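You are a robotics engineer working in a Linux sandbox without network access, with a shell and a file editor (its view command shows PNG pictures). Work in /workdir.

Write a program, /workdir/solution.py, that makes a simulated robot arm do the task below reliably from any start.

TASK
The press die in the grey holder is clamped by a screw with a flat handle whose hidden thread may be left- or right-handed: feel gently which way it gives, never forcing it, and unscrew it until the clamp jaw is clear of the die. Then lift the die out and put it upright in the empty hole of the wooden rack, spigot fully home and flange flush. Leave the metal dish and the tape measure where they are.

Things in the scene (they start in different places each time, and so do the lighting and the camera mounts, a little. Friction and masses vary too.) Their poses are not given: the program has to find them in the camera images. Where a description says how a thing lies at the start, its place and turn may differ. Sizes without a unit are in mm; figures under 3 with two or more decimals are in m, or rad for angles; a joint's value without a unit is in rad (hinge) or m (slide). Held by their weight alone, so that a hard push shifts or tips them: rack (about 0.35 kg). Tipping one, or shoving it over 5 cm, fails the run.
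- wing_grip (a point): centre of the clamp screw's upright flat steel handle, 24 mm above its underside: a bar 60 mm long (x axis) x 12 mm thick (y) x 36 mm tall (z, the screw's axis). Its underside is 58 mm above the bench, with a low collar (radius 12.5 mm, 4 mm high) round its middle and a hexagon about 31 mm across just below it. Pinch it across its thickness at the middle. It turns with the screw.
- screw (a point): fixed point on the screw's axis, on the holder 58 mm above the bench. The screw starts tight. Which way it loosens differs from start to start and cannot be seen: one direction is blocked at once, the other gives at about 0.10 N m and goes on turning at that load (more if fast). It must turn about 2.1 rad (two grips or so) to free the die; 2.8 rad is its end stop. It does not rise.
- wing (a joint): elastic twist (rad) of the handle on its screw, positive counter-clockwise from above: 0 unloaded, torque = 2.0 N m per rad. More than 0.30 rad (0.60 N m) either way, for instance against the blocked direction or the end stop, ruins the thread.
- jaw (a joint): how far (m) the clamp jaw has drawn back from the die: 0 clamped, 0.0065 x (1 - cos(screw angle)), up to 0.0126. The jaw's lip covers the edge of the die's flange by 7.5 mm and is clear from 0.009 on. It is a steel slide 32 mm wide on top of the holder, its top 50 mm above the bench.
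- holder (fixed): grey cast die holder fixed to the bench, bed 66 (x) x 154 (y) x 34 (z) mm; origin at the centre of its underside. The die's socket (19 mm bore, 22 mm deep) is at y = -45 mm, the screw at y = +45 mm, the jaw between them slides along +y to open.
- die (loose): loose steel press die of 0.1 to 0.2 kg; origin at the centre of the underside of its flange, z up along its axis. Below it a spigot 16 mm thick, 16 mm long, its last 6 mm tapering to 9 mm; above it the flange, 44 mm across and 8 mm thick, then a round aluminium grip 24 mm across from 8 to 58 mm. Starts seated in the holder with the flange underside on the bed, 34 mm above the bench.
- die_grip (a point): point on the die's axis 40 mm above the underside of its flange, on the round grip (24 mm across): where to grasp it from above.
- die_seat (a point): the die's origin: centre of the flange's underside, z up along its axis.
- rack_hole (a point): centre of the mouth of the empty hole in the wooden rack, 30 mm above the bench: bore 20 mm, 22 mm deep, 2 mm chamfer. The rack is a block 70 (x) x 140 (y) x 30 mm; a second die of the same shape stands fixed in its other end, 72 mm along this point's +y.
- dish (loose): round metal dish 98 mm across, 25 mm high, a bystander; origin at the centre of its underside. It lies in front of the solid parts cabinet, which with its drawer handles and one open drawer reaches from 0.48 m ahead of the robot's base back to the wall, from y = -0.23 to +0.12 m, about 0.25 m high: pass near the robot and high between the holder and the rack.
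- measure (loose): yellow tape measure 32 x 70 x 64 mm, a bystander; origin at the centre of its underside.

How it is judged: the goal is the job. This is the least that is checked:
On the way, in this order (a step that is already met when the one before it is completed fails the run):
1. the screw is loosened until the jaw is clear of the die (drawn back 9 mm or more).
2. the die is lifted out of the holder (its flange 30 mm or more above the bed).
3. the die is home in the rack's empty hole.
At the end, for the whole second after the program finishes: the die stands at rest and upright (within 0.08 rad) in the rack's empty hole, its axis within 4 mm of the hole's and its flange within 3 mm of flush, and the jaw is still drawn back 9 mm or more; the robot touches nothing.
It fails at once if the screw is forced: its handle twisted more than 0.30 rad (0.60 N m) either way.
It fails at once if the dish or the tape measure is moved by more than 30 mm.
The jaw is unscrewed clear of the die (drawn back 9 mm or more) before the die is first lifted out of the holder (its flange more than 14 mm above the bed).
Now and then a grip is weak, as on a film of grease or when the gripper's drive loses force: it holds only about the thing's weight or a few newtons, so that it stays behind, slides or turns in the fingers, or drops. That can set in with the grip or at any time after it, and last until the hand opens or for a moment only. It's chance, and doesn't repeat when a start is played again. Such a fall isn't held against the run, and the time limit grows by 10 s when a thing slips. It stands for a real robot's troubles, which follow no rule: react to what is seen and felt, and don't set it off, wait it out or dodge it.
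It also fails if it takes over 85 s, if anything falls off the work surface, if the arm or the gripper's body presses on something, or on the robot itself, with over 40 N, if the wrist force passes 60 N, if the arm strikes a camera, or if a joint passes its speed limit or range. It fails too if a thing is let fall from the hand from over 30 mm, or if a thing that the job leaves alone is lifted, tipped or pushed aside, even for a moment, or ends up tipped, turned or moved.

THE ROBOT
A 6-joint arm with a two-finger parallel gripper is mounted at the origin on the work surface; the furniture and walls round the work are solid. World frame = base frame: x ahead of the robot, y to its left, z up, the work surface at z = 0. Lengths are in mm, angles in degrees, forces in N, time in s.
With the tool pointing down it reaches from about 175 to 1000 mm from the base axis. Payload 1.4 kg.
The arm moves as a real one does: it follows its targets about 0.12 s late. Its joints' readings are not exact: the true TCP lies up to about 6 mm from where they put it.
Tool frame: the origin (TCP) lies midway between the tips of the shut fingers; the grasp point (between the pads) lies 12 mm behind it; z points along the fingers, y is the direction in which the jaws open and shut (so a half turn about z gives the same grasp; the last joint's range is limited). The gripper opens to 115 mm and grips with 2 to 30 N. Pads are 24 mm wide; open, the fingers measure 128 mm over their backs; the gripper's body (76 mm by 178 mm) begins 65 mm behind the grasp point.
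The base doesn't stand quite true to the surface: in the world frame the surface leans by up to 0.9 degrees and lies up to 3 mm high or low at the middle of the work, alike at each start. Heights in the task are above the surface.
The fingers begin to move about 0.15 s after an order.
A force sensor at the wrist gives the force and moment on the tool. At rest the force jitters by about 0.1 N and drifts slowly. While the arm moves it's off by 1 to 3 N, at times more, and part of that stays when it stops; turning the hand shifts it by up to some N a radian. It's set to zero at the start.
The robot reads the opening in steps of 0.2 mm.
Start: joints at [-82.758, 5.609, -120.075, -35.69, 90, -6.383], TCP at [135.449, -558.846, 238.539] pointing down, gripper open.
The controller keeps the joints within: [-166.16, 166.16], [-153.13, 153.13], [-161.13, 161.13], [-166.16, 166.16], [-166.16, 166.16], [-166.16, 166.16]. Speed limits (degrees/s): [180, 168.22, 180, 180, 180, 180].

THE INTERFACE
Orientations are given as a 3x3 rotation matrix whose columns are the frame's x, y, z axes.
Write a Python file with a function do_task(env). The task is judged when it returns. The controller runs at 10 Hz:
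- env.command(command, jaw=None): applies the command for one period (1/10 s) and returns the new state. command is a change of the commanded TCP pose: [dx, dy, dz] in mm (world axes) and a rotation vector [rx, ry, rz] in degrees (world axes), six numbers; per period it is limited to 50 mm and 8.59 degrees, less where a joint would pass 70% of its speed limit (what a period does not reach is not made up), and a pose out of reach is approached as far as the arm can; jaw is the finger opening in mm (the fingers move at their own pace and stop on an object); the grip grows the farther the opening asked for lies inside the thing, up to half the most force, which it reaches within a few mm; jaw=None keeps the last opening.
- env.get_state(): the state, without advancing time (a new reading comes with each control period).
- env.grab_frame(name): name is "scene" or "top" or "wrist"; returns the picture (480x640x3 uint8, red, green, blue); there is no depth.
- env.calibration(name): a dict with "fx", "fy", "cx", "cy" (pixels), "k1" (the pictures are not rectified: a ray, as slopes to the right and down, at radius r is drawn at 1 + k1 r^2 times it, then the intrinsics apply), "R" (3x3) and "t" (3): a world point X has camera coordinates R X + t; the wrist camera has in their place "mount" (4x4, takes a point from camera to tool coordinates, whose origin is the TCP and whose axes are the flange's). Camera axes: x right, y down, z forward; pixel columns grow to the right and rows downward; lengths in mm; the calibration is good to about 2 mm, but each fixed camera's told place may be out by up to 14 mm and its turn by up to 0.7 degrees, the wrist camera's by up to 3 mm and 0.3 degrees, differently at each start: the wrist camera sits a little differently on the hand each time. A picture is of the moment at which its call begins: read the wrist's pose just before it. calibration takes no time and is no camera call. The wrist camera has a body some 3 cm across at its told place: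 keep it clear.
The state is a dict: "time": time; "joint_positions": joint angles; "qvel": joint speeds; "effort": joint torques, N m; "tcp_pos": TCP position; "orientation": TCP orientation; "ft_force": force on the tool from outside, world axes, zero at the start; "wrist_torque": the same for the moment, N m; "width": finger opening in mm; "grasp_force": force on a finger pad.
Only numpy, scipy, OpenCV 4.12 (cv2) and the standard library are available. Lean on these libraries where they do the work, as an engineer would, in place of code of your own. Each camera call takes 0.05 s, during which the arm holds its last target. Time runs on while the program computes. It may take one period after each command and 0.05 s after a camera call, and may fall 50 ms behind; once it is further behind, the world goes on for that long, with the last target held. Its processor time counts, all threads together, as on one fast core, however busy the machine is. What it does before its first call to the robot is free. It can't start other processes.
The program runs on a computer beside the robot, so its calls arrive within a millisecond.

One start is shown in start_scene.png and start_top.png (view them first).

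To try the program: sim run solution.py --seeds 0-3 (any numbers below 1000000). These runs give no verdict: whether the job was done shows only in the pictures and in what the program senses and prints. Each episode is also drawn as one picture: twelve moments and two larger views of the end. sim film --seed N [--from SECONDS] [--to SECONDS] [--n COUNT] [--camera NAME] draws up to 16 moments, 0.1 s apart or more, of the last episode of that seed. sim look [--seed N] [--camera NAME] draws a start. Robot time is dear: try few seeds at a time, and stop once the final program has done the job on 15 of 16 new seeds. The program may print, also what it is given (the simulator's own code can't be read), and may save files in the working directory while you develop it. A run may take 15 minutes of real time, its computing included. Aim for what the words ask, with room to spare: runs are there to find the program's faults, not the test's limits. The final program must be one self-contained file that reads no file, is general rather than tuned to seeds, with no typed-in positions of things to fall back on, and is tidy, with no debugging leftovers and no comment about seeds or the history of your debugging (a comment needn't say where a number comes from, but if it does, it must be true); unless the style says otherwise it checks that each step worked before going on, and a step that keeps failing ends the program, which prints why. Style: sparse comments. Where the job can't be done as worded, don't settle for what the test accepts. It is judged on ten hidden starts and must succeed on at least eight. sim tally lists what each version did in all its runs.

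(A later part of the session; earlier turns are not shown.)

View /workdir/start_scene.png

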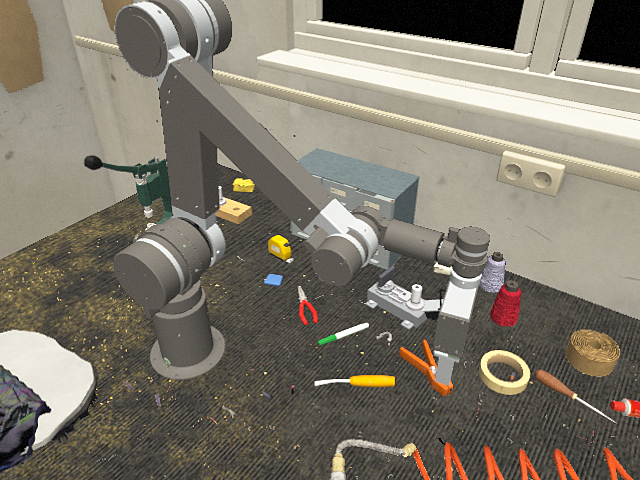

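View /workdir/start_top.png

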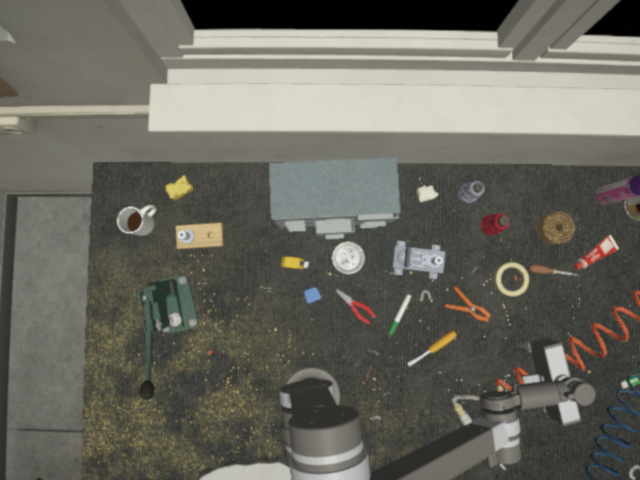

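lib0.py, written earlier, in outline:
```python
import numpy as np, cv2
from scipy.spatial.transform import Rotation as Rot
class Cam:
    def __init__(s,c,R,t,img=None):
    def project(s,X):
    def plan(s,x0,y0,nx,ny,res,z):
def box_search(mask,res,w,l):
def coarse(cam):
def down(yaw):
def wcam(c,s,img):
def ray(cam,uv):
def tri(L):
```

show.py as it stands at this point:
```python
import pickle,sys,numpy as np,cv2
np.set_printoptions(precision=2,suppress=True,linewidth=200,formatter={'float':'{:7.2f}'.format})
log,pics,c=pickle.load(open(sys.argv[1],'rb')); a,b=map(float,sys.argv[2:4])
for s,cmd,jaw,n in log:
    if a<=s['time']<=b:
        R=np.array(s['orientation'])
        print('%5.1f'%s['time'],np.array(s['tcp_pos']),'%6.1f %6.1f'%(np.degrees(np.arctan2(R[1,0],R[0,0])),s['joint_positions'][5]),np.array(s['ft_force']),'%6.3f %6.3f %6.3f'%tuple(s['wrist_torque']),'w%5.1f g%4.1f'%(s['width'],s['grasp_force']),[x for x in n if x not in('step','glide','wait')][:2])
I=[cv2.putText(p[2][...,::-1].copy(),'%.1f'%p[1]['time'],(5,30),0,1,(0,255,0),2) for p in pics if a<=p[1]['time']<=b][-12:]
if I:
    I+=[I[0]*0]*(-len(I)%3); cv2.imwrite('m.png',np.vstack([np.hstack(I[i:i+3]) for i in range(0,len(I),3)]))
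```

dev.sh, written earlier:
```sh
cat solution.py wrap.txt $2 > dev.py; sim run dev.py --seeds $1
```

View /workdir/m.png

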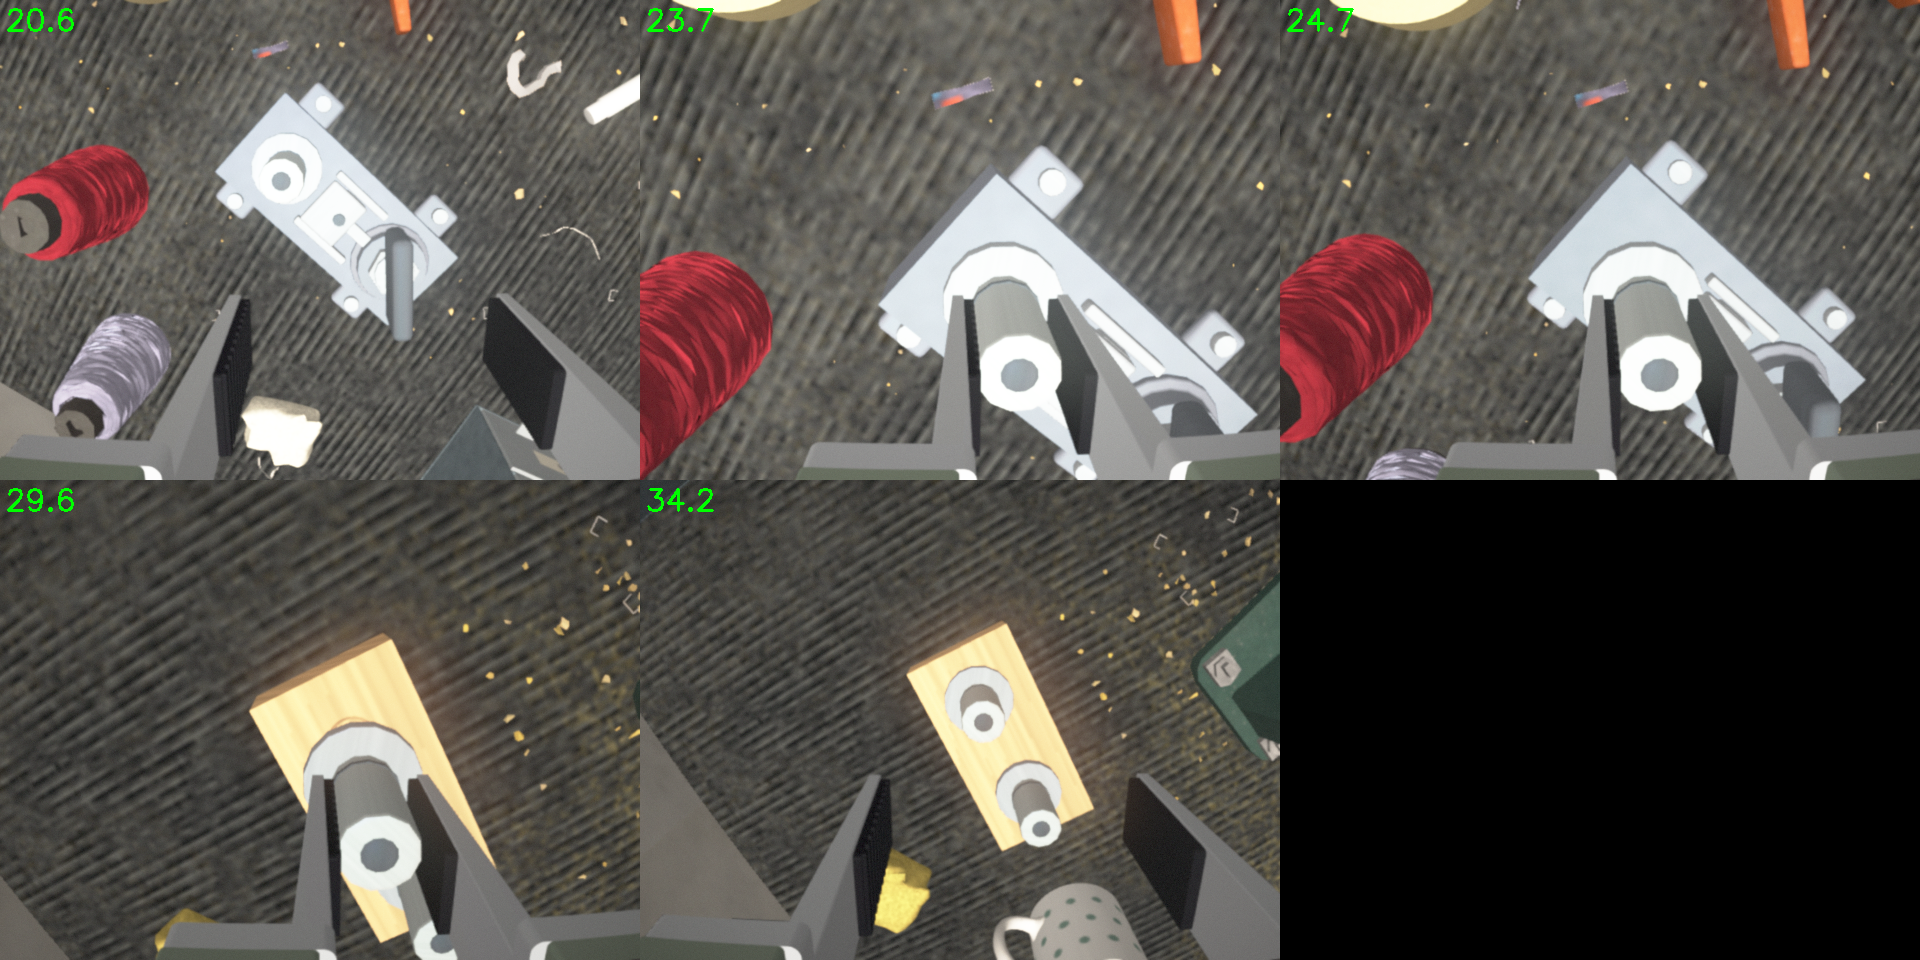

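```bash
cd /workdir; sh dev.sh 19-20; cat > t.py <<'E'
from lib0 import *; import pickle
log,pics,c=pickle.load(open('d/run_2176184.pkl','rb'))
for i,p in enumerate(pics): print(i,p[0],p[1]['time'])
I=[p[2][...,::-1] for p in pics[1:7]]
cv2.imwrite('m.png',np.vstack([np.hstack(I[i:i+3]) for i in range(0,len(I),3)]))
E
python3 t.py
```

View /workdir/m.png

```text
seed 19: ran (51.77 s, 0.17 s of it while the program computed)
  peaks (forces smoothed over 0.04 s; joint_speed as a share of its limit): {'wrist_N': 7.26, 'joint_speed': 0.68}
  printed:
    DBG plan [ 443.92 -208.08   78.31] 6.952627583551043 [  6.34 -13.59] {1: np.float64(0.6208695652173912), -1: np.float64(0.41391304347826086)}
    screw turned 0.40 rad, jaw drawn back 0.3 mm
    DBG plan [ 443.92 -208.08   78.31] -15.85221560980818 [ -0. -30.] {1: np.float64(1.3560918532301698), -1: np.float64(0.5215737897039114)}
    screw turned 0.92 rad, jaw drawn back 2.5 mm
    DBG plan [ 443.92 -208.08   78.31] -45.52653278313969 [ -0. -30.] {1: np.float64(1.4640658629191319), -1: np.float64(0.0)}
    screw turned 0.91 rad, jaw drawn back 2.8 mm
    DBG plan [ 443.92 -208.08   78.31] -45.35919632826661 [ -0. -30.] {1: np.float64(1.4669864350152821), -1: np.float64(0.0)}
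    screw turned 0.92 rad, jaw drawn back 2.5 mm
    DBG plan [ 443.92 -208.08   78.31] -45.48174990556724 [ -0. -30.] {1: np.float64(1.4648474715812887), -1: np.float64(0.0)}
    screw turned 0.91 rad, jaw drawn back 2.5 mm
    DBG plan [ 443.92 -208.08   78.31] -45.441173134155875 [ -0. -30.] {1: np.float64(1.465555669842246), -1: np.float64(0.0)}
    screw turned 0.91 rad, jaw drawn back 2.5 mm
    Stopped: the jaw does not come clear of the die
    d/run_2176774.pkl
seed 20: ran (49.78 s, 0.17 s of it while the program computed)
  peaks (forces smoothed over 0.04 s; joint_speed as a share of its limit): {'wrist_N': 10.35, 'joint_speed': 0.36}
  printed:
    DBG plan [ 507.24 -290.24   78.9 ] -13.446611763034804 [29.67 -4.46] {1: np.float64(0.3104347826086956), -1: np.float64(0.20695652173913043)}
    screw turned 0.23 rad, jaw drawn back -0.3 mm
    DBG plan [ 507.24 -290.24   78.9 ] -0.15424383889222062 [29.67 -4.46] {1: np.float64(0.10228592449224895), -1: np.float64(0.5114296224612448)}
    screw turned 0.25 rad, jaw drawn back -0.3 mm
    DBG plan [ 507.24 -290.24   78.9 ] 0.7794938330637183 [29.67 -4.46] {1: np.float64(0.10150988655293763), -1: np.float64(0.5075494327646881)}
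    screw turned 0.26 rad, jaw drawn back -0.3 mm
    DBG plan [ 507.24 -290.24   78.9 ] 1.6158721399696727 [29.67 -4.46] {1: np.float64(0.10081476487447266), -1: np.float64(0.5040738243723633)}
    screw turned 0.28 rad, jaw drawn back -0.3 mm
    DBG plan [ 507.24 -290.24   78.9 ] 2.3516905339589997 [29.67 -4.46] {1: np.float64(0.10020321946152737), -1: np.float64(0.5010160973076369)}
    screw turned 0.29 rad, jaw drawn back -0.3 mm
    DBG plan [ 507.24 -290.24   78.9 ] 3.0125098536626336 [29.67 -4.46] {1: np.float64(0.10463670679012287), -1: np.float64(0.5231835339506143)}
    screw turned 0.30 rad, jaw drawn back -0.1 mm
    Stopped: the jaw does not come clear of the die
    d/run_2176776.pkl
seed 19 drawn, picture: /workdir/pics/film_7_19.png
seed 20 drawn, picture: /workdir/pics/film_7_20.png
2 run
0 top 0.0
1 wrist 3.5333
2 wrist 5.2833
3 wrist 5.3333
4 wrist 8.0833
5 wrist 9.8333
6 wrist 9.8833
7 wrist 9.9333
8 wrist 20.5833
9 wrist 23.7333
10 wrist 24.6833
11 wrist 29.6333
12 wrist 34.1833
```

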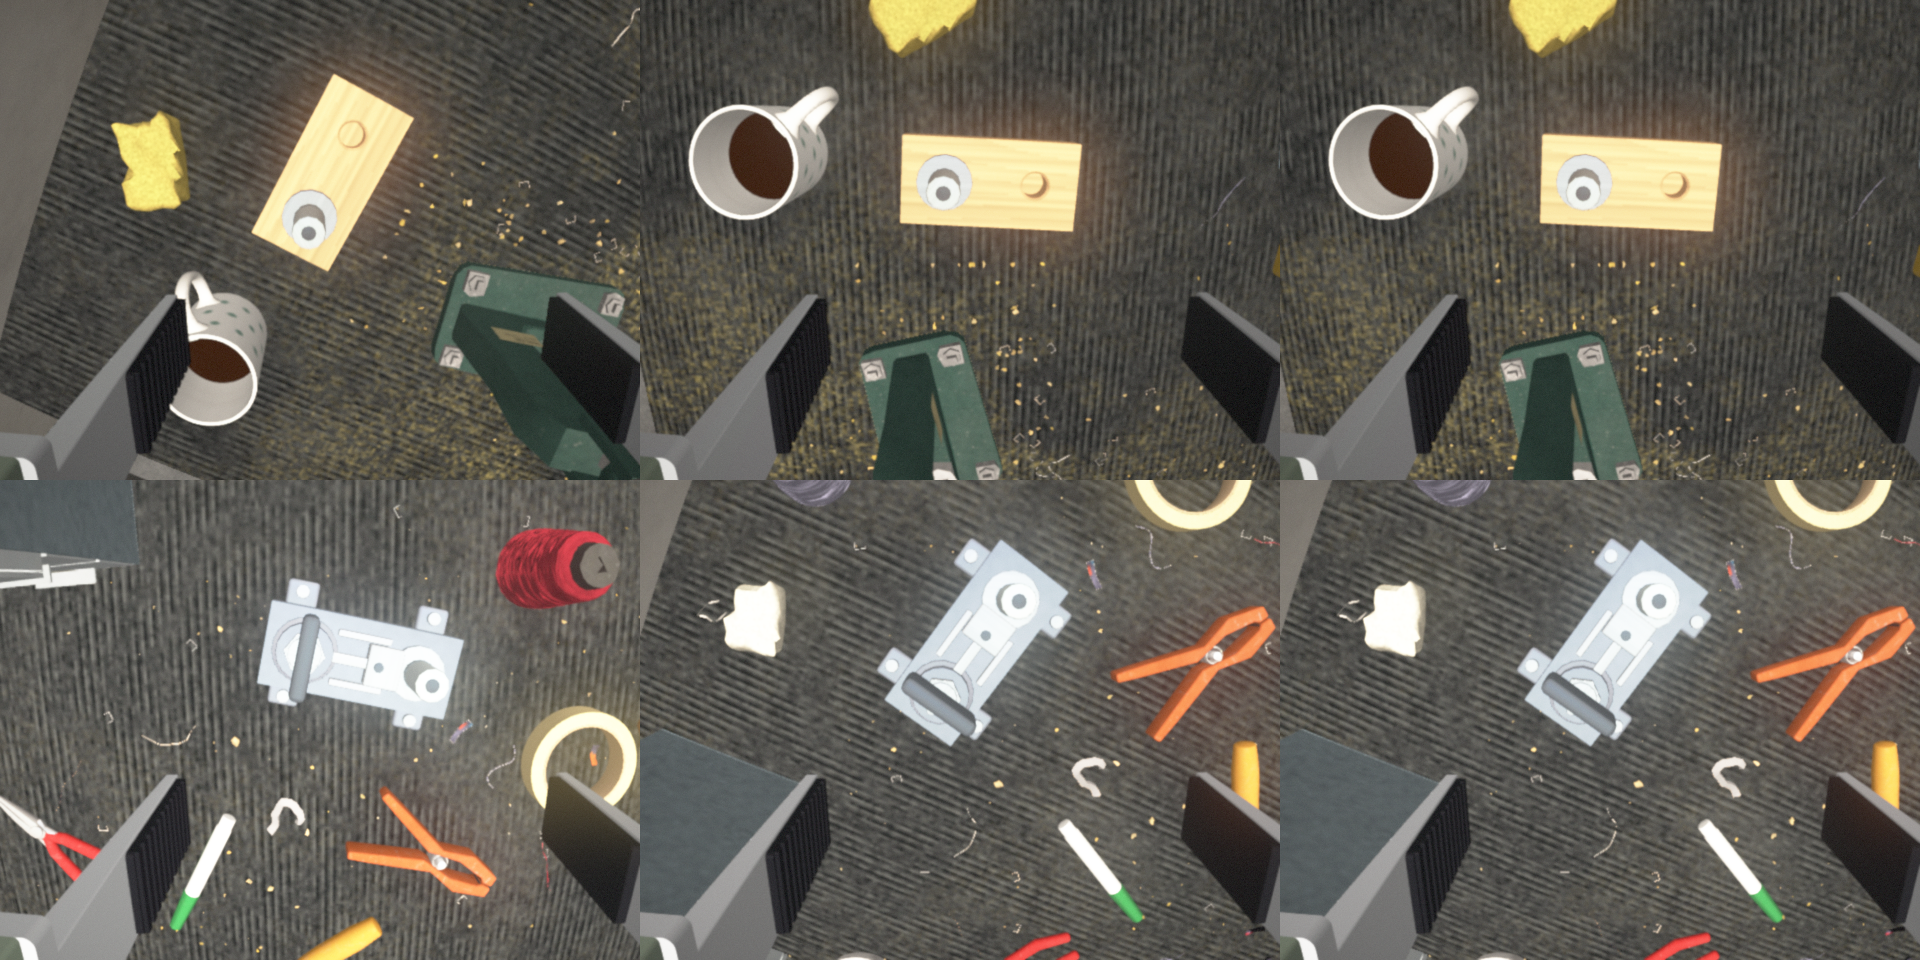

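```bash
cd /workdir; python3 show.py d/run_2176774.pkl 11.5 31 | grep -v "'move'\|settle"; python3 show.py d/run_2176776.pkl 11.5 18 | grep -v "'move'\|settle"; sim film --seed 19 --from 19 --to 24 --n 4
```

```text
 12.2 [ 446.20 -206.66   66.87]    5.7  -43.7 [  -1.02   -0.20   -0.59] -0.060  0.113  0.003 w 39.9 g 0.0 ['set_jaw', 'close']
 12.3 [ 446.65 -206.82   67.07]    5.7  -43.7 [  -0.95   -0.29   -0.50] -0.053  0.114  0.001 w 36.5 g 0.0 ['set_jaw', 'close']
 12.4 [ 446.72 -206.88   67.16]    5.7  -43.7 [  -0.91   -0.07   -0.42] -0.062  0.120  0.004 w 22.8 g 0.0 ['set_jaw', 'close']
 12.5 [ 446.62 -207.27   67.17]    5.8  -43.7 [   0.14   -1.82   -2.95] -0.596  0.017 -0.055 w 13.0 g14.7 ['set_jaw', 'close']
 12.6 [ 446.65 -207.28   67.19]    5.8  -43.7 [   0.01   -1.65   -3.66] -0.539  0.131 -0.031 w 13.0 g14.7 ['set_jaw', 'close']
 12.7 [ 446.66 -207.27   67.19]    5.8  -43.7 [  -0.22   -1.98   -3.88] -0.616  0.173 -0.041 w 13.0 g14.7 ['close', 'stroke']
 12.8 [ 446.69 -207.23   67.19]    5.8  -43.7 [  -0.63   -2.43   -4.09] -0.693  0.251 -0.055 w 13.0 g14.7 ['close', 'stroke']
 12.9 [ 446.69 -207.21   67.20]    5.8  -43.7 [  -0.80   -2.79   -4.27] -0.771  0.302 -0.070 w 13.0 g14.7 ['close', 'stroke']
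 13.0 [ 446.70 -207.20   67.21]    6.0  -43.9 [  -1.03   -2.87   -4.23] -0.817  0.376 -0.090 w 13.0 g14.7 ['feel_way', 'stroke']
 13.1 [ 446.70 -207.16   67.19]    6.7  -44.6 [  -1.71   -2.90   -4.09] -0.837  0.478 -0.114 w 13.0 g14.7 ['feel_way', 'stroke']
 13.2 [ 446.72 -207.13   67.20]    7.7  -45.6 [  -1.70   -2.90   -4.09] -0.820  0.606 -0.128 w 13.0 g14.6 ['feel_way', 'stroke']
 13.3 [ 446.74 -207.13   67.21]    8.8  -46.6 [  -3.06   -3.43   -2.90] -0.832  0.668 -0.168 w 13.0 g14.6 ['feel_way', 'stroke']
 13.4 [ 446.76 -207.09   67.23]    9.8  -47.6 [  -2.96   -3.50   -2.51] -0.849  0.662 -0.203 w 12.7 g14.6 ['feel_way', 'stroke']
 13.5 [ 446.78 -207.08   67.23]   10.7  -48.4 [  -3.17   -3.71   -1.89] -0.846  0.726 -0.207 w 12.7 g14.5 ['feel_way', 'stroke']
 13.6 [ 446.80 -207.07   67.25]   10.5  -48.3 [  -3.38   -4.41   -2.52] -0.901  0.702 -0.206 w 12.7 g14.6 ['feel_way', 'stroke']
 13.7 [ 446.82 -207.09   67.26]    9.0  -46.8 [  -2.69   -4.60   -2.84] -1.052  0.559 -0.186 w 12.7 g14.7 ['feel_way', 'stroke']
 13.8 [ 446.83 -207.10   67.27]    7.1  -45.0 [  -1.92   -4.78   -3.91] -1.223  0.407 -0.166 w 13.0 g14.9 ['feel_way', 'stroke']
 13.9 [ 446.86 -207.14   67.30]    5.3  -43.2 [  -1.34   -5.04   -4.33] -1.361  0.310 -0.129 w 13.0 g15.1 ['feel_way', 'stroke']
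 14.0 [ 446.86 -207.14   67.29]    4.0  -41.9 [  -1.14   -5.11   -4.71] -1.445  0.263 -0.123 w 13.2 g15.2 ['feel_way', 'stroke']
 14.1 [ 446.87 -207.16   67.31]    2.8  -40.8 [  -0.57   -5.23   -5.33] -1.515  0.254 -0.130 w 13.2 g15.3 ['feel_way', 'stroke']
 14.2 [ 446.89 -207.17   67.33]    1.8  -39.8 [  -1.15   -5.33   -5.19] -1.454  0.273 -0.107 w 13.2 g15.3 ['feel_way', 'stroke']
 14.3 [ 446.90 -207.17   67.34]    0.7  -38.8 [  -1.08   -4.66   -4.91] -1.407  0.308 -0.099 w 13.5 g15.4 ['feel_way', 'stroke']
 14.4 [ 446.95 -207.20   67.35]   -0.3  -37.7 [  -2.29   -4.91   -3.34] -1.335  0.359 -0.068 w 13.5 g15.5 ['feel_way', 'stroke']
 14.5 [ 447.01 -207.28   67.31]   -1.4  -36.7 [  -2.86   -3.48   -1.30] -1.157  0.456 -0.001 w 13.5 g15.6 ['feel_way', 'stroke']
 14.6 [ 447.06 -207.36   67.29]   -2.5  -35.7 [  -3.85   -2.82    0.01] -1.005  0.482  0.048 w 13.5 g15.8 ['feel_way', 'stroke']
 14.7 [ 447.08 -207.40   67.27]   -3.5  -34.6 [  -4.32   -2.10    1.84] -0.846  0.500  0.093 w 13.7 g15.9 ['feel_way', 'stroke']
 14.8 [ 447.10 -207.41   67.25]   -4.6  -33.6 [  -4.63   -1.74    2.93] -0.768  0.458  0.113 w 13.7 g16.0 ['feel_way', 'stroke']
 14.9 [ 447.10 -207.43   67.21]   -5.6  -32.6 [  -4.56   -0.86    3.55] -0.689  0.447  0.124 w 13.7 g16.0 ['feel_way', 'stroke']
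 15.0 [ 447.11 -207.45   67.18]   -6.4  -31.8 [  -4.31   -0.38    3.47] -0.637  0.420  0.132 w 13.7 g16.1 ['feel_way', 'stroke']
 15.1 [ 447.10 -207.47   67.20]   -6.9  -31.3 [  -3.82   -0.44    3.46] -0.624  0.360  0.135 w 14.0 g16.2 ['turn_to', 'stroke']
 15.2 [ 447.07 -207.47   67.17]   -8.0  -30.3 [  -3.44   -0.20    2.82] -0.594  0.321  0.145 w 14.0 g16.1 ['turn_to', 'stroke']
 15.3 [ 447.05 -207.44   67.14]  -10.0  -28.3 [  -3.39   -0.22    3.41] -0.548  0.243  0.144 w 14.2 g16.1 ['turn_to', 'stroke']
 15.4 [ 447.03 -207.43   67.11]  -12.9  -25.5 [  -2.85   -0.36    2.61] -0.584  0.234  0.146 w 14.5 g16.2 ['turn_to', 'stroke']
 15.5 [ 447.00 -207.40   67.07]  -16.0  -22.3 [  -2.78   -0.03    2.23] -0.580  0.167  0.132 w 14.5 g16.2 ['turn_to', 'stroke']
 15.6 [ 446.99 -207.40   67.05]  -17.9  -20.4 [  -2.21    0.03    2.28] -0.614  0.140  0.122 w 14.7 g16.4 ['turn_to', 'stroke']
 15.7 [ 447.00 -207.43   67.07]  -18.5  -19.8 [  -2.15    0.30    3.02] -0.555  0.081  0.130 w 14.7 g16.5 ['turn_to', 'stroke']
 15.8 [ 446.97 -207.43   67.04]  -18.7  -19.6 [  -1.78    0.22    3.29] -0.492  0.041  0.140 w 14.7 g16.4 ['set_jaw', 'release']
 15.9 [ 446.68 -207.08   66.59]  -18.8  -19.6 [  -0.87    0.07   -0.36] -0.087  0.095  0.005 w 18.1 g 0.0 ['set_jaw', 'release']
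 16.0 [ 446.44 -207.01   66.36]  -18.8  -19.6 [  -1.16    0.22   -0.70] -0.057  0.121  0.016 w 32.1 g 0.0 ['set_jaw', 'release']
 16.1 [ 446.44 -207.10   66.39]  -18.8  -19.6 [  -0.96    0.42   -0.70] -0.066  0.112  0.001 w 39.0 g 0.0 ['set_jaw', 'release']
 16.2 [ 446.55 -207.23   66.55]  -18.8  -19.6 [  -0.94    0.42   -0.51] -0.062  0.116  0.010 w 39.9 g 0.0 ['set_jaw', 'release']
 16.3 [ 446.60 -207.30   66.63]  -18.8  -19.6 [  -1.19    0.50   -0.34] -0.073  0.119  0.003 w 39.9 g 0.0 ['set_jaw', 'release']
 20.4 [ 431.39 -207.99   95.89]  -20.9  -19.8 [  -0.83    0.31   -0.64]  0.004  0.267  0.010 w 39.9 g 0.0 ['tare', 'stroke']
 20.5 [ 431.42 -208.04   96.00]  -20.8  -19.8 [  -0.57    0.42   -0.83] -0.005  0.262  0.008 w 39.9 g 0.0 ['tare', 'stroke']
 21.3 [ 448.47 -207.76   65.70]  -20.8  -18.2 [  -0.46    0.03   -0.93] -0.001  0.259  0.007 w 39.9 g 0.0 ['set_jaw', 'close']
 21.4 [ 448.86 -207.91   65.87]  -20.8  -18.2 [  -0.65    0.09   -0.58] -0.003  0.261  0.000 w 36.5 g 0.0 ['set_jaw', 'close']
 21.5 [ 448.87 -207.94   65.92]  -20.8  -18.2 [  -0.80    0.29   -0.58] -0.013  0.263  0.003 w 22.8 g 0.0 ['set_jaw', 'close']
 21.6 [ 448.79 -208.13   65.92]  -20.8  -18.2 [  -0.85    0.35   -0.80] -0.202  0.447  0.058 w 14.9 g14.5 ['set_jaw', 'close']
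 21.7 [ 448.78 -208.13   65.92]  -20.8  -18.2 [  -0.85    0.27   -0.72] -0.210  0.444  0.064 w 14.9 g14.5 ['set_jaw', 'close']
 21.8 [ 448.80 -208.12   65.91]  -20.8  -18.2 [  -1.18    0.47   -1.01] -0.179  0.498  0.069 w 14.9 g14.5 ['close', 'stroke']
 21.9 [ 448.81 -208.12   65.92]  -20.8  -18.2 [  -1.34    0.34   -1.16] -0.198  0.551  0.070 w 14.9 g14.5 ['close', 'stroke']
 22.0 [ 448.83 -208.12   65.93]  -20.8  -18.2 [  -1.65    0.27   -1.35] -0.209  0.634  0.054 w 14.9 g14.5 ['close', 'stroke']
 22.1 [ 448.84 -208.11   65.92]  -21.1  -17.9 [  -1.75    0.17   -2.16] -0.247  0.694  0.046 w 14.9 g14.5 ['turn_to', 'stroke']
 22.2 [ 448.86 -208.13   65.93]  -22.3  -16.9 [  -1.68   -0.26   -2.42] -0.343  0.750  0.058 w 15.2 g14.7 ['turn_to', 'stroke']
 22.3 [ 448.90 -208.16   65.95]  -24.6  -14.8 [  -1.93   -0.03   -2.50] -0.464  0.796  0.100 w 15.4 g15.2 ['turn_to', 'stroke']
 22.4 [ 448.89 -208.18   65.95]  -28.0  -11.6 [  -2.17   -1.00   -1.71] -0.599  0.816  0.102 w 15.9 g16.1 ['turn_to', 'stroke']
 22.5 [ 449.04 -208.19   66.12]  -32.3   -7.7 [  -2.79    0.57   -0.03] -0.583  0.704  0.141 w 16.9 g16.5 ['turn_to', 'stroke']
 22.6 [ 449.21 -208.20   66.35]  -36.8   -3.5 [  -2.75    0.13    1.41] -0.605  0.628  0.119 w 17.6 g16.7 ['turn_to', 'stroke']
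 22.7 [ 449.36 -208.27   66.56]  -41.2    0.7 [  -2.54   -0.07    1.30] -0.640  0.575  0.110 w 18.4 g16.9 ['turn_to', 'stroke']
 22.8 [ 449.51 -208.35   66.75]  -45.4    4.9 [  -2.56    0.87    2.46] -0.711  0.529  0.070 w 18.9 g17.1 ['turn_to', 'stroke']
 22.9 [ 449.64 -208.44   66.91]  -49.2    8.7 [  -2.62   -0.68    3.08] -0.773  0.522  0.034 w 19.6 g17.3 ['turn_to', 'stroke']
 23.0 [ 449.73 -208.51   67.01]  -52.0   11.5 [  -2.17   -1.04    3.39] -0.807  0.520 -0.012 w 19.8 g17.4 ['turn_to', 'stroke']
 23.1 [ 449.76 -208.52   67.05]  -53.3   12.9 [  -2.29   -1.78    3.94] -0.911  0.513 -0.074 w 20.1 g17.6 ['turn_to', 'stroke']
 23.2 [ 449.76 -208.52   67.05]  -53.7   13.3 [  -2.35   -1.81    3.14] -0.947  0.556 -0.087 w 20.1 g17.7 ['turn_to', 'stroke']
 23.3 [ 449.77 -208.51   67.02]  -53.8   13.4 [  -2.49   -1.64    4.59] -0.965  0.430 -0.073 w 20.1 g17.9 ['set_jaw', 'release']
 23.4 [ 450.10 -207.92   67.10]  -53.9   13.5 [   1.20    0.64    4.22] -0.006 -0.328  0.018 w 23.8 g 1.8 ['set_jaw', 'release']
 23.5 [ 449.59 -207.69   66.20]  -53.9   13.5 [  -0.44    0.06   -0.62] -0.012  0.270 -0.003 w 36.3 g 0.0 ['set_jaw', 'release']
 23.6 [ 449.20 -207.58   65.84]  -53.9   13.5 [  -0.34    0.31   -0.51] -0.011  0.270  0.007 w 39.4 g 0.0 ['set_jaw', 'release']
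 23.7 [ 449.08 -207.61   65.78]  -53.9   13.5 [  -0.40    0.41   -0.26] -0.014  0.267  0.010 w 39.9 g 0.0 ['set_jaw', 'release']
 27.3 [ 433.17 -208.57  100.96]  -53.4   11.7 [  -0.43    0.13   -0.62] -0.008  0.263  0.009 w 39.9 g 0.0 ['tare', 'stroke']
 27.4 [ 433.02 -208.66  100.66]  -53.4   11.7 [  -0.57    0.55   -0.34] -0.007  0.256  0.003 w 39.9 g 0.0 ['tare', 'stroke']
 28.2 [ 449.22 -208.07   68.27]  -53.4   13.3 [  -0.25    0.10   -0.49] -0.009  0.258  0.010 w 39.9 g 0.0 ['set_jaw', 'close']
 28.3 [ 449.61 -208.19   68.43]  -53.4   13.3 [  -0.68    0.20   -0.34] -0.002  0.258  0.013 w 36.5 g 0.0 ['set_jaw', 'close']
 28.4 [ 449.63 -208.22   68.51]  -53.4   13.3 [  -0.69    0.01   -0.29] -0.010  0.268  0.010 w 22.8 g 0.0 ['set_jaw', 'close']
 28.5 [ 449.39 -208.49   68.34]  -53.5   13.3 [  -1.95   -0.23   -0.74] -0.170  0.690  0.004 w 19.8 g13.3 ['set_jaw', 'close']
 28.6 [ 449.40 -208.47   68.36]  -53.5   13.3 [  -2.07   -0.57   -1.18] -0.214  0.753 -0.021 w 19.8 g13.3 ['set_jaw', 'close']
 28.7 [ 449.42 -208.44   68.36]  -53.5   13.3 [  -2.38   -0.99   -1.49] -0.277  0.822 -0.059 w 19.8 g13.3 ['close', 'stroke']
 28.8 [ 449.43 -208.41   68.37]  -53.5   13.3 [  -2.59   -1.42   -1.86] -0.344  0.887 -0.091 w 19.8 g13.3 ['close', 'stroke']
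 28.9 [ 449.45 -208.40   68.37]  -53.5   13.3 [  -2.91   -1.70   -2.13] -0.394  0.952 -0.107 w 19.8 g13.3 ['close', 'stroke']
 29.0 [ 449.48 -208.39   68.39]  -53.5   13.3 [  -3.35   -1.72   -2.53] -0.389  1.072 -0.105 w 19.8 g13.3 ['turn_to', 'stroke']
 29.1 [ 449.49 -208.38   68.38]  -53.5   13.3 [  -3.67   -1.91   -2.85] -0.425  1.153 -0.126 w 19.8 g13.3 ['turn_to', 'stroke']
 29.2 [ 449.51 -208.37   68.39]  -53.5   13.3 [  -3.99   -2.02   -3.23] -0.434  1.231 -0.132 w 19.8 g13.3 ['set_jaw', 'release']
 29.3 [ 450.01 -207.93   68.73]  -53.5   13.3 [  -0.74    0.66   -0.57]  0.012  0.279  0.011 w 23.3 g 0.1 ['set_jaw', 'release']
 29.4 [ 450.59 -208.19   69.18]  -53.5   13.3 [  -0.19    0.32   -0.70] -0.010  0.260  0.005 w 36.0 g 0.0 ['set_jaw', 'release']
 29.5 [ 450.66 -208.23   69.21]  -53.5   13.3 [  -0.12    0.29   -0.61] -0.008  0.264  0.013 w 39.4 g 0.0 ['set_jaw', 'release']
 29.6 [ 450.66 -208.23   69.21]  -53.5   13.3 [  -0.19    0.22   -0.66] -0.014  0.266  0.000 w 39.9 g 0.0 ['set_jaw', 'release']
 11.6 [ 505.84 -301.50  100.02]  -12.2  -36.7 [  -3.74   -4.60    0.41] -0.352  0.108  0.001 w 39.9 g 0.0 ['tare', 'stroke']
 12.4 [ 507.89 -284.50   69.08]  -12.2  -35.4 [  -3.79   -4.59    0.02] -0.365  0.117  0.004 w 39.9 g 0.0 ['set_jaw', 'close']
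 12.5 [ 508.17 -284.50   69.02]  -12.3  -35.3 [  -4.00   -4.42   -0.11] -0.356  0.115  0.000 w 36.5 g 0.0 ['set_jaw', 'close']
 12.6 [ 508.05 -284.77   68.94]  -12.2  -35.3 [  -3.76   -9.65   -5.78] -1.809  0.129 -0.104 w 22.8 g 3.2 ['set_jaw', 'close']
 12.7 [ 507.83 -285.38   68.81]  -12.2  -35.3 [  -3.89  -10.61   -6.59] -1.991  0.226 -0.086 w 21.3 g12.8 ['set_jaw', 'close']
 12.8 [ 507.85 -285.39   68.82]  -12.2  -35.3 [  -4.12  -10.50   -5.72] -1.925  0.252 -0.067 w 21.3 g12.9 ['set_jaw', 'close']
 12.9 [ 507.86 -285.40   68.76]  -12.2  -35.3 [  -4.56  -10.53   -3.92] -1.766  0.312 -0.032 w 21.3 g13.2 ['close', 'stroke']
 13.0 [ 507.89 -285.39   68.74]  -12.2  -35.3 [  -5.09  -10.20   -2.58] -1.630  0.372  0.017 w 21.3 g13.3 ['close', 'stroke']
 13.1 [ 507.90 -285.41   68.74]  -12.2  -35.3 [  -5.13   -9.81   -1.98] -1.513  0.379  0.024 w 21.3 g13.4 ['close', 'stroke']
 13.2 [ 507.88 -285.44   68.72]  -12.1  -35.5 [  -5.30   -9.40   -1.82] -1.415  0.412  0.042 w 21.3 g13.4 ['feel_way', 'stroke']
 13.3 [ 507.85 -285.46   68.71]  -11.5  -36.1 [  -5.77   -8.92   -0.68] -1.274  0.570  0.078 w 21.3 g13.5 ['feel_way', 'stroke']
 13.4 [ 507.83 -285.49   68.69]  -10.8  -37.0 [  -7.06   -8.27    0.28] -1.066  0.827  0.155 w 21.3 g13.8 ['feel_way', 'stroke']
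 13.5 [ 507.84 -285.56   68.72]  -10.1  -37.8 [  -6.95   -8.15    1.55] -0.985  0.909  0.149 w 21.3 g14.2 ['feel_way', 'stroke']
 13.6 [ 507.84 -285.59   68.74]   -9.4  -38.7 [  -7.28   -7.78    1.70] -0.955  0.974  0.132 w 21.3 g14.6 ['feel_way', 'stroke']
 13.7 [ 507.83 -285.62   68.76]   -8.6  -39.5 [  -7.75   -8.43    2.36] -0.934  1.031  0.143 w 21.3 g14.8 ['feel_way', 'stroke']
 13.8 [ 507.84 -285.66   68.77]   -7.9  -40.4 [  -7.14   -8.76    2.03] -0.961  1.038  0.150 w 21.3 g14.9 ['feel_way', 'stroke']
 13.9 [ 507.88 -285.69   68.82]   -7.1  -41.3 [  -6.90   -8.37    1.05] -1.006  0.954  0.099 w 21.1 g15.0 ['feel_way', 'stroke']
 14.0 [ 507.90 -285.72   68.86]   -6.4  -42.2 [  -7.15   -8.54    1.06] -1.044  0.974  0.108 w 21.1 g15.1 ['feel_way', 'stroke']
 14.1 [ 507.94 -285.76   68.88]   -5.6  -43.0 [  -7.38   -8.76    1.36] -0.951  1.041  0.143 w 21.1 g15.2 ['feel_way', 'stroke']
 14.2 [ 507.96 -285.78   68.88]   -4.9  -43.9 [  -7.61   -8.57    2.15] -0.934  1.042  0.162 w 21.1 g15.4 ['feel_way', 'stroke']
 14.3 [ 508.00 -285.79   68.91]   -4.1  -44.8 [  -7.99   -8.44    2.38] -0.892  1.063  0.165 w 21.1 g15.4 ['feel_way', 'stroke']
 14.4 [ 508.04 -285.82   68.94]   -3.5  -45.5 [  -7.36   -8.19    3.06] -0.864  1.042  0.166 w 21.1 g15.4 ['feel_way', 'stroke']
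 14.5 [ 508.05 -285.82   68.95]   -3.1  -45.9 [  -6.98   -8.20    3.58] -0.850  1.035  0.160 w 21.1 g15.5 ['turn_to', 'stroke']
 14.6 [ 508.12 -285.83   68.97]   -2.4  -46.8 [  -7.33   -8.86    3.07] -0.820  0.999  0.149 w 21.1 g15.5 ['turn_to', 'stroke']
 14.7 [ 508.21 -285.86   69.02]   -1.0  -48.4 [  -6.86   -9.16    4.53] -0.731  0.946  0.125 w 21.1 g15.5 ['turn_to', 'stroke']
 14.8 [ 508.26 -285.89   69.07]    0.3  -49.9 [  -7.08   -8.75    4.48] -0.657  0.979  0.155 w 20.8 g15.5 ['turn_to', 'stroke']
 14.9 [ 508.33 -285.91   69.12]    0.9  -50.6 [  -7.34   -8.28    4.48] -0.638  0.879  0.106 w 20.8 g15.4 ['turn_to', 'stroke']
 15.0 [ 508.34 -285.92   69.13]    1.1  -50.9 [  -7.05   -8.41    4.51] -0.670  0.884  0.115 w 20.8 g15.4 ['turn_to', 'stroke']
 15.1 [ 508.33 -285.92   69.14]    1.2  -50.9 [  -6.95   -8.39    4.51] -0.676  0.867  0.110 w 20.8 g15.4 ['set_jaw', 'release']
 15.2 [ 508.55 -285.35   69.12]    1.2  -51.0 [  -4.61   -5.89   -0.71] -0.378  0.139 -0.004 w 24.3 g 0.0 ['set_jaw', 'release']
 15.3 [ 508.24 -285.21   68.69]    1.2  -51.0 [  -3.49   -5.69   -0.47] -0.373  0.108 -0.030 w 36.5 g 0.0 ['set_jaw', 'release']
 15.4 [ 508.07 -285.27   68.49]    1.2  -51.0 [  -3.69   -5.64   -0.34] -0.368  0.111 -0.013 w 39.7 g 0.0 ['set_jaw', 'release']
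 15.5 [ 507.98 -285.35   68.46]    1.2  -50.9 [  -3.82   -5.55   -0.47] -0.369  0.101 -0.019 w 39.9 g 0.0 ['set_jaw', 'release']
picture: /workdir/pics/part_0_19.png
```

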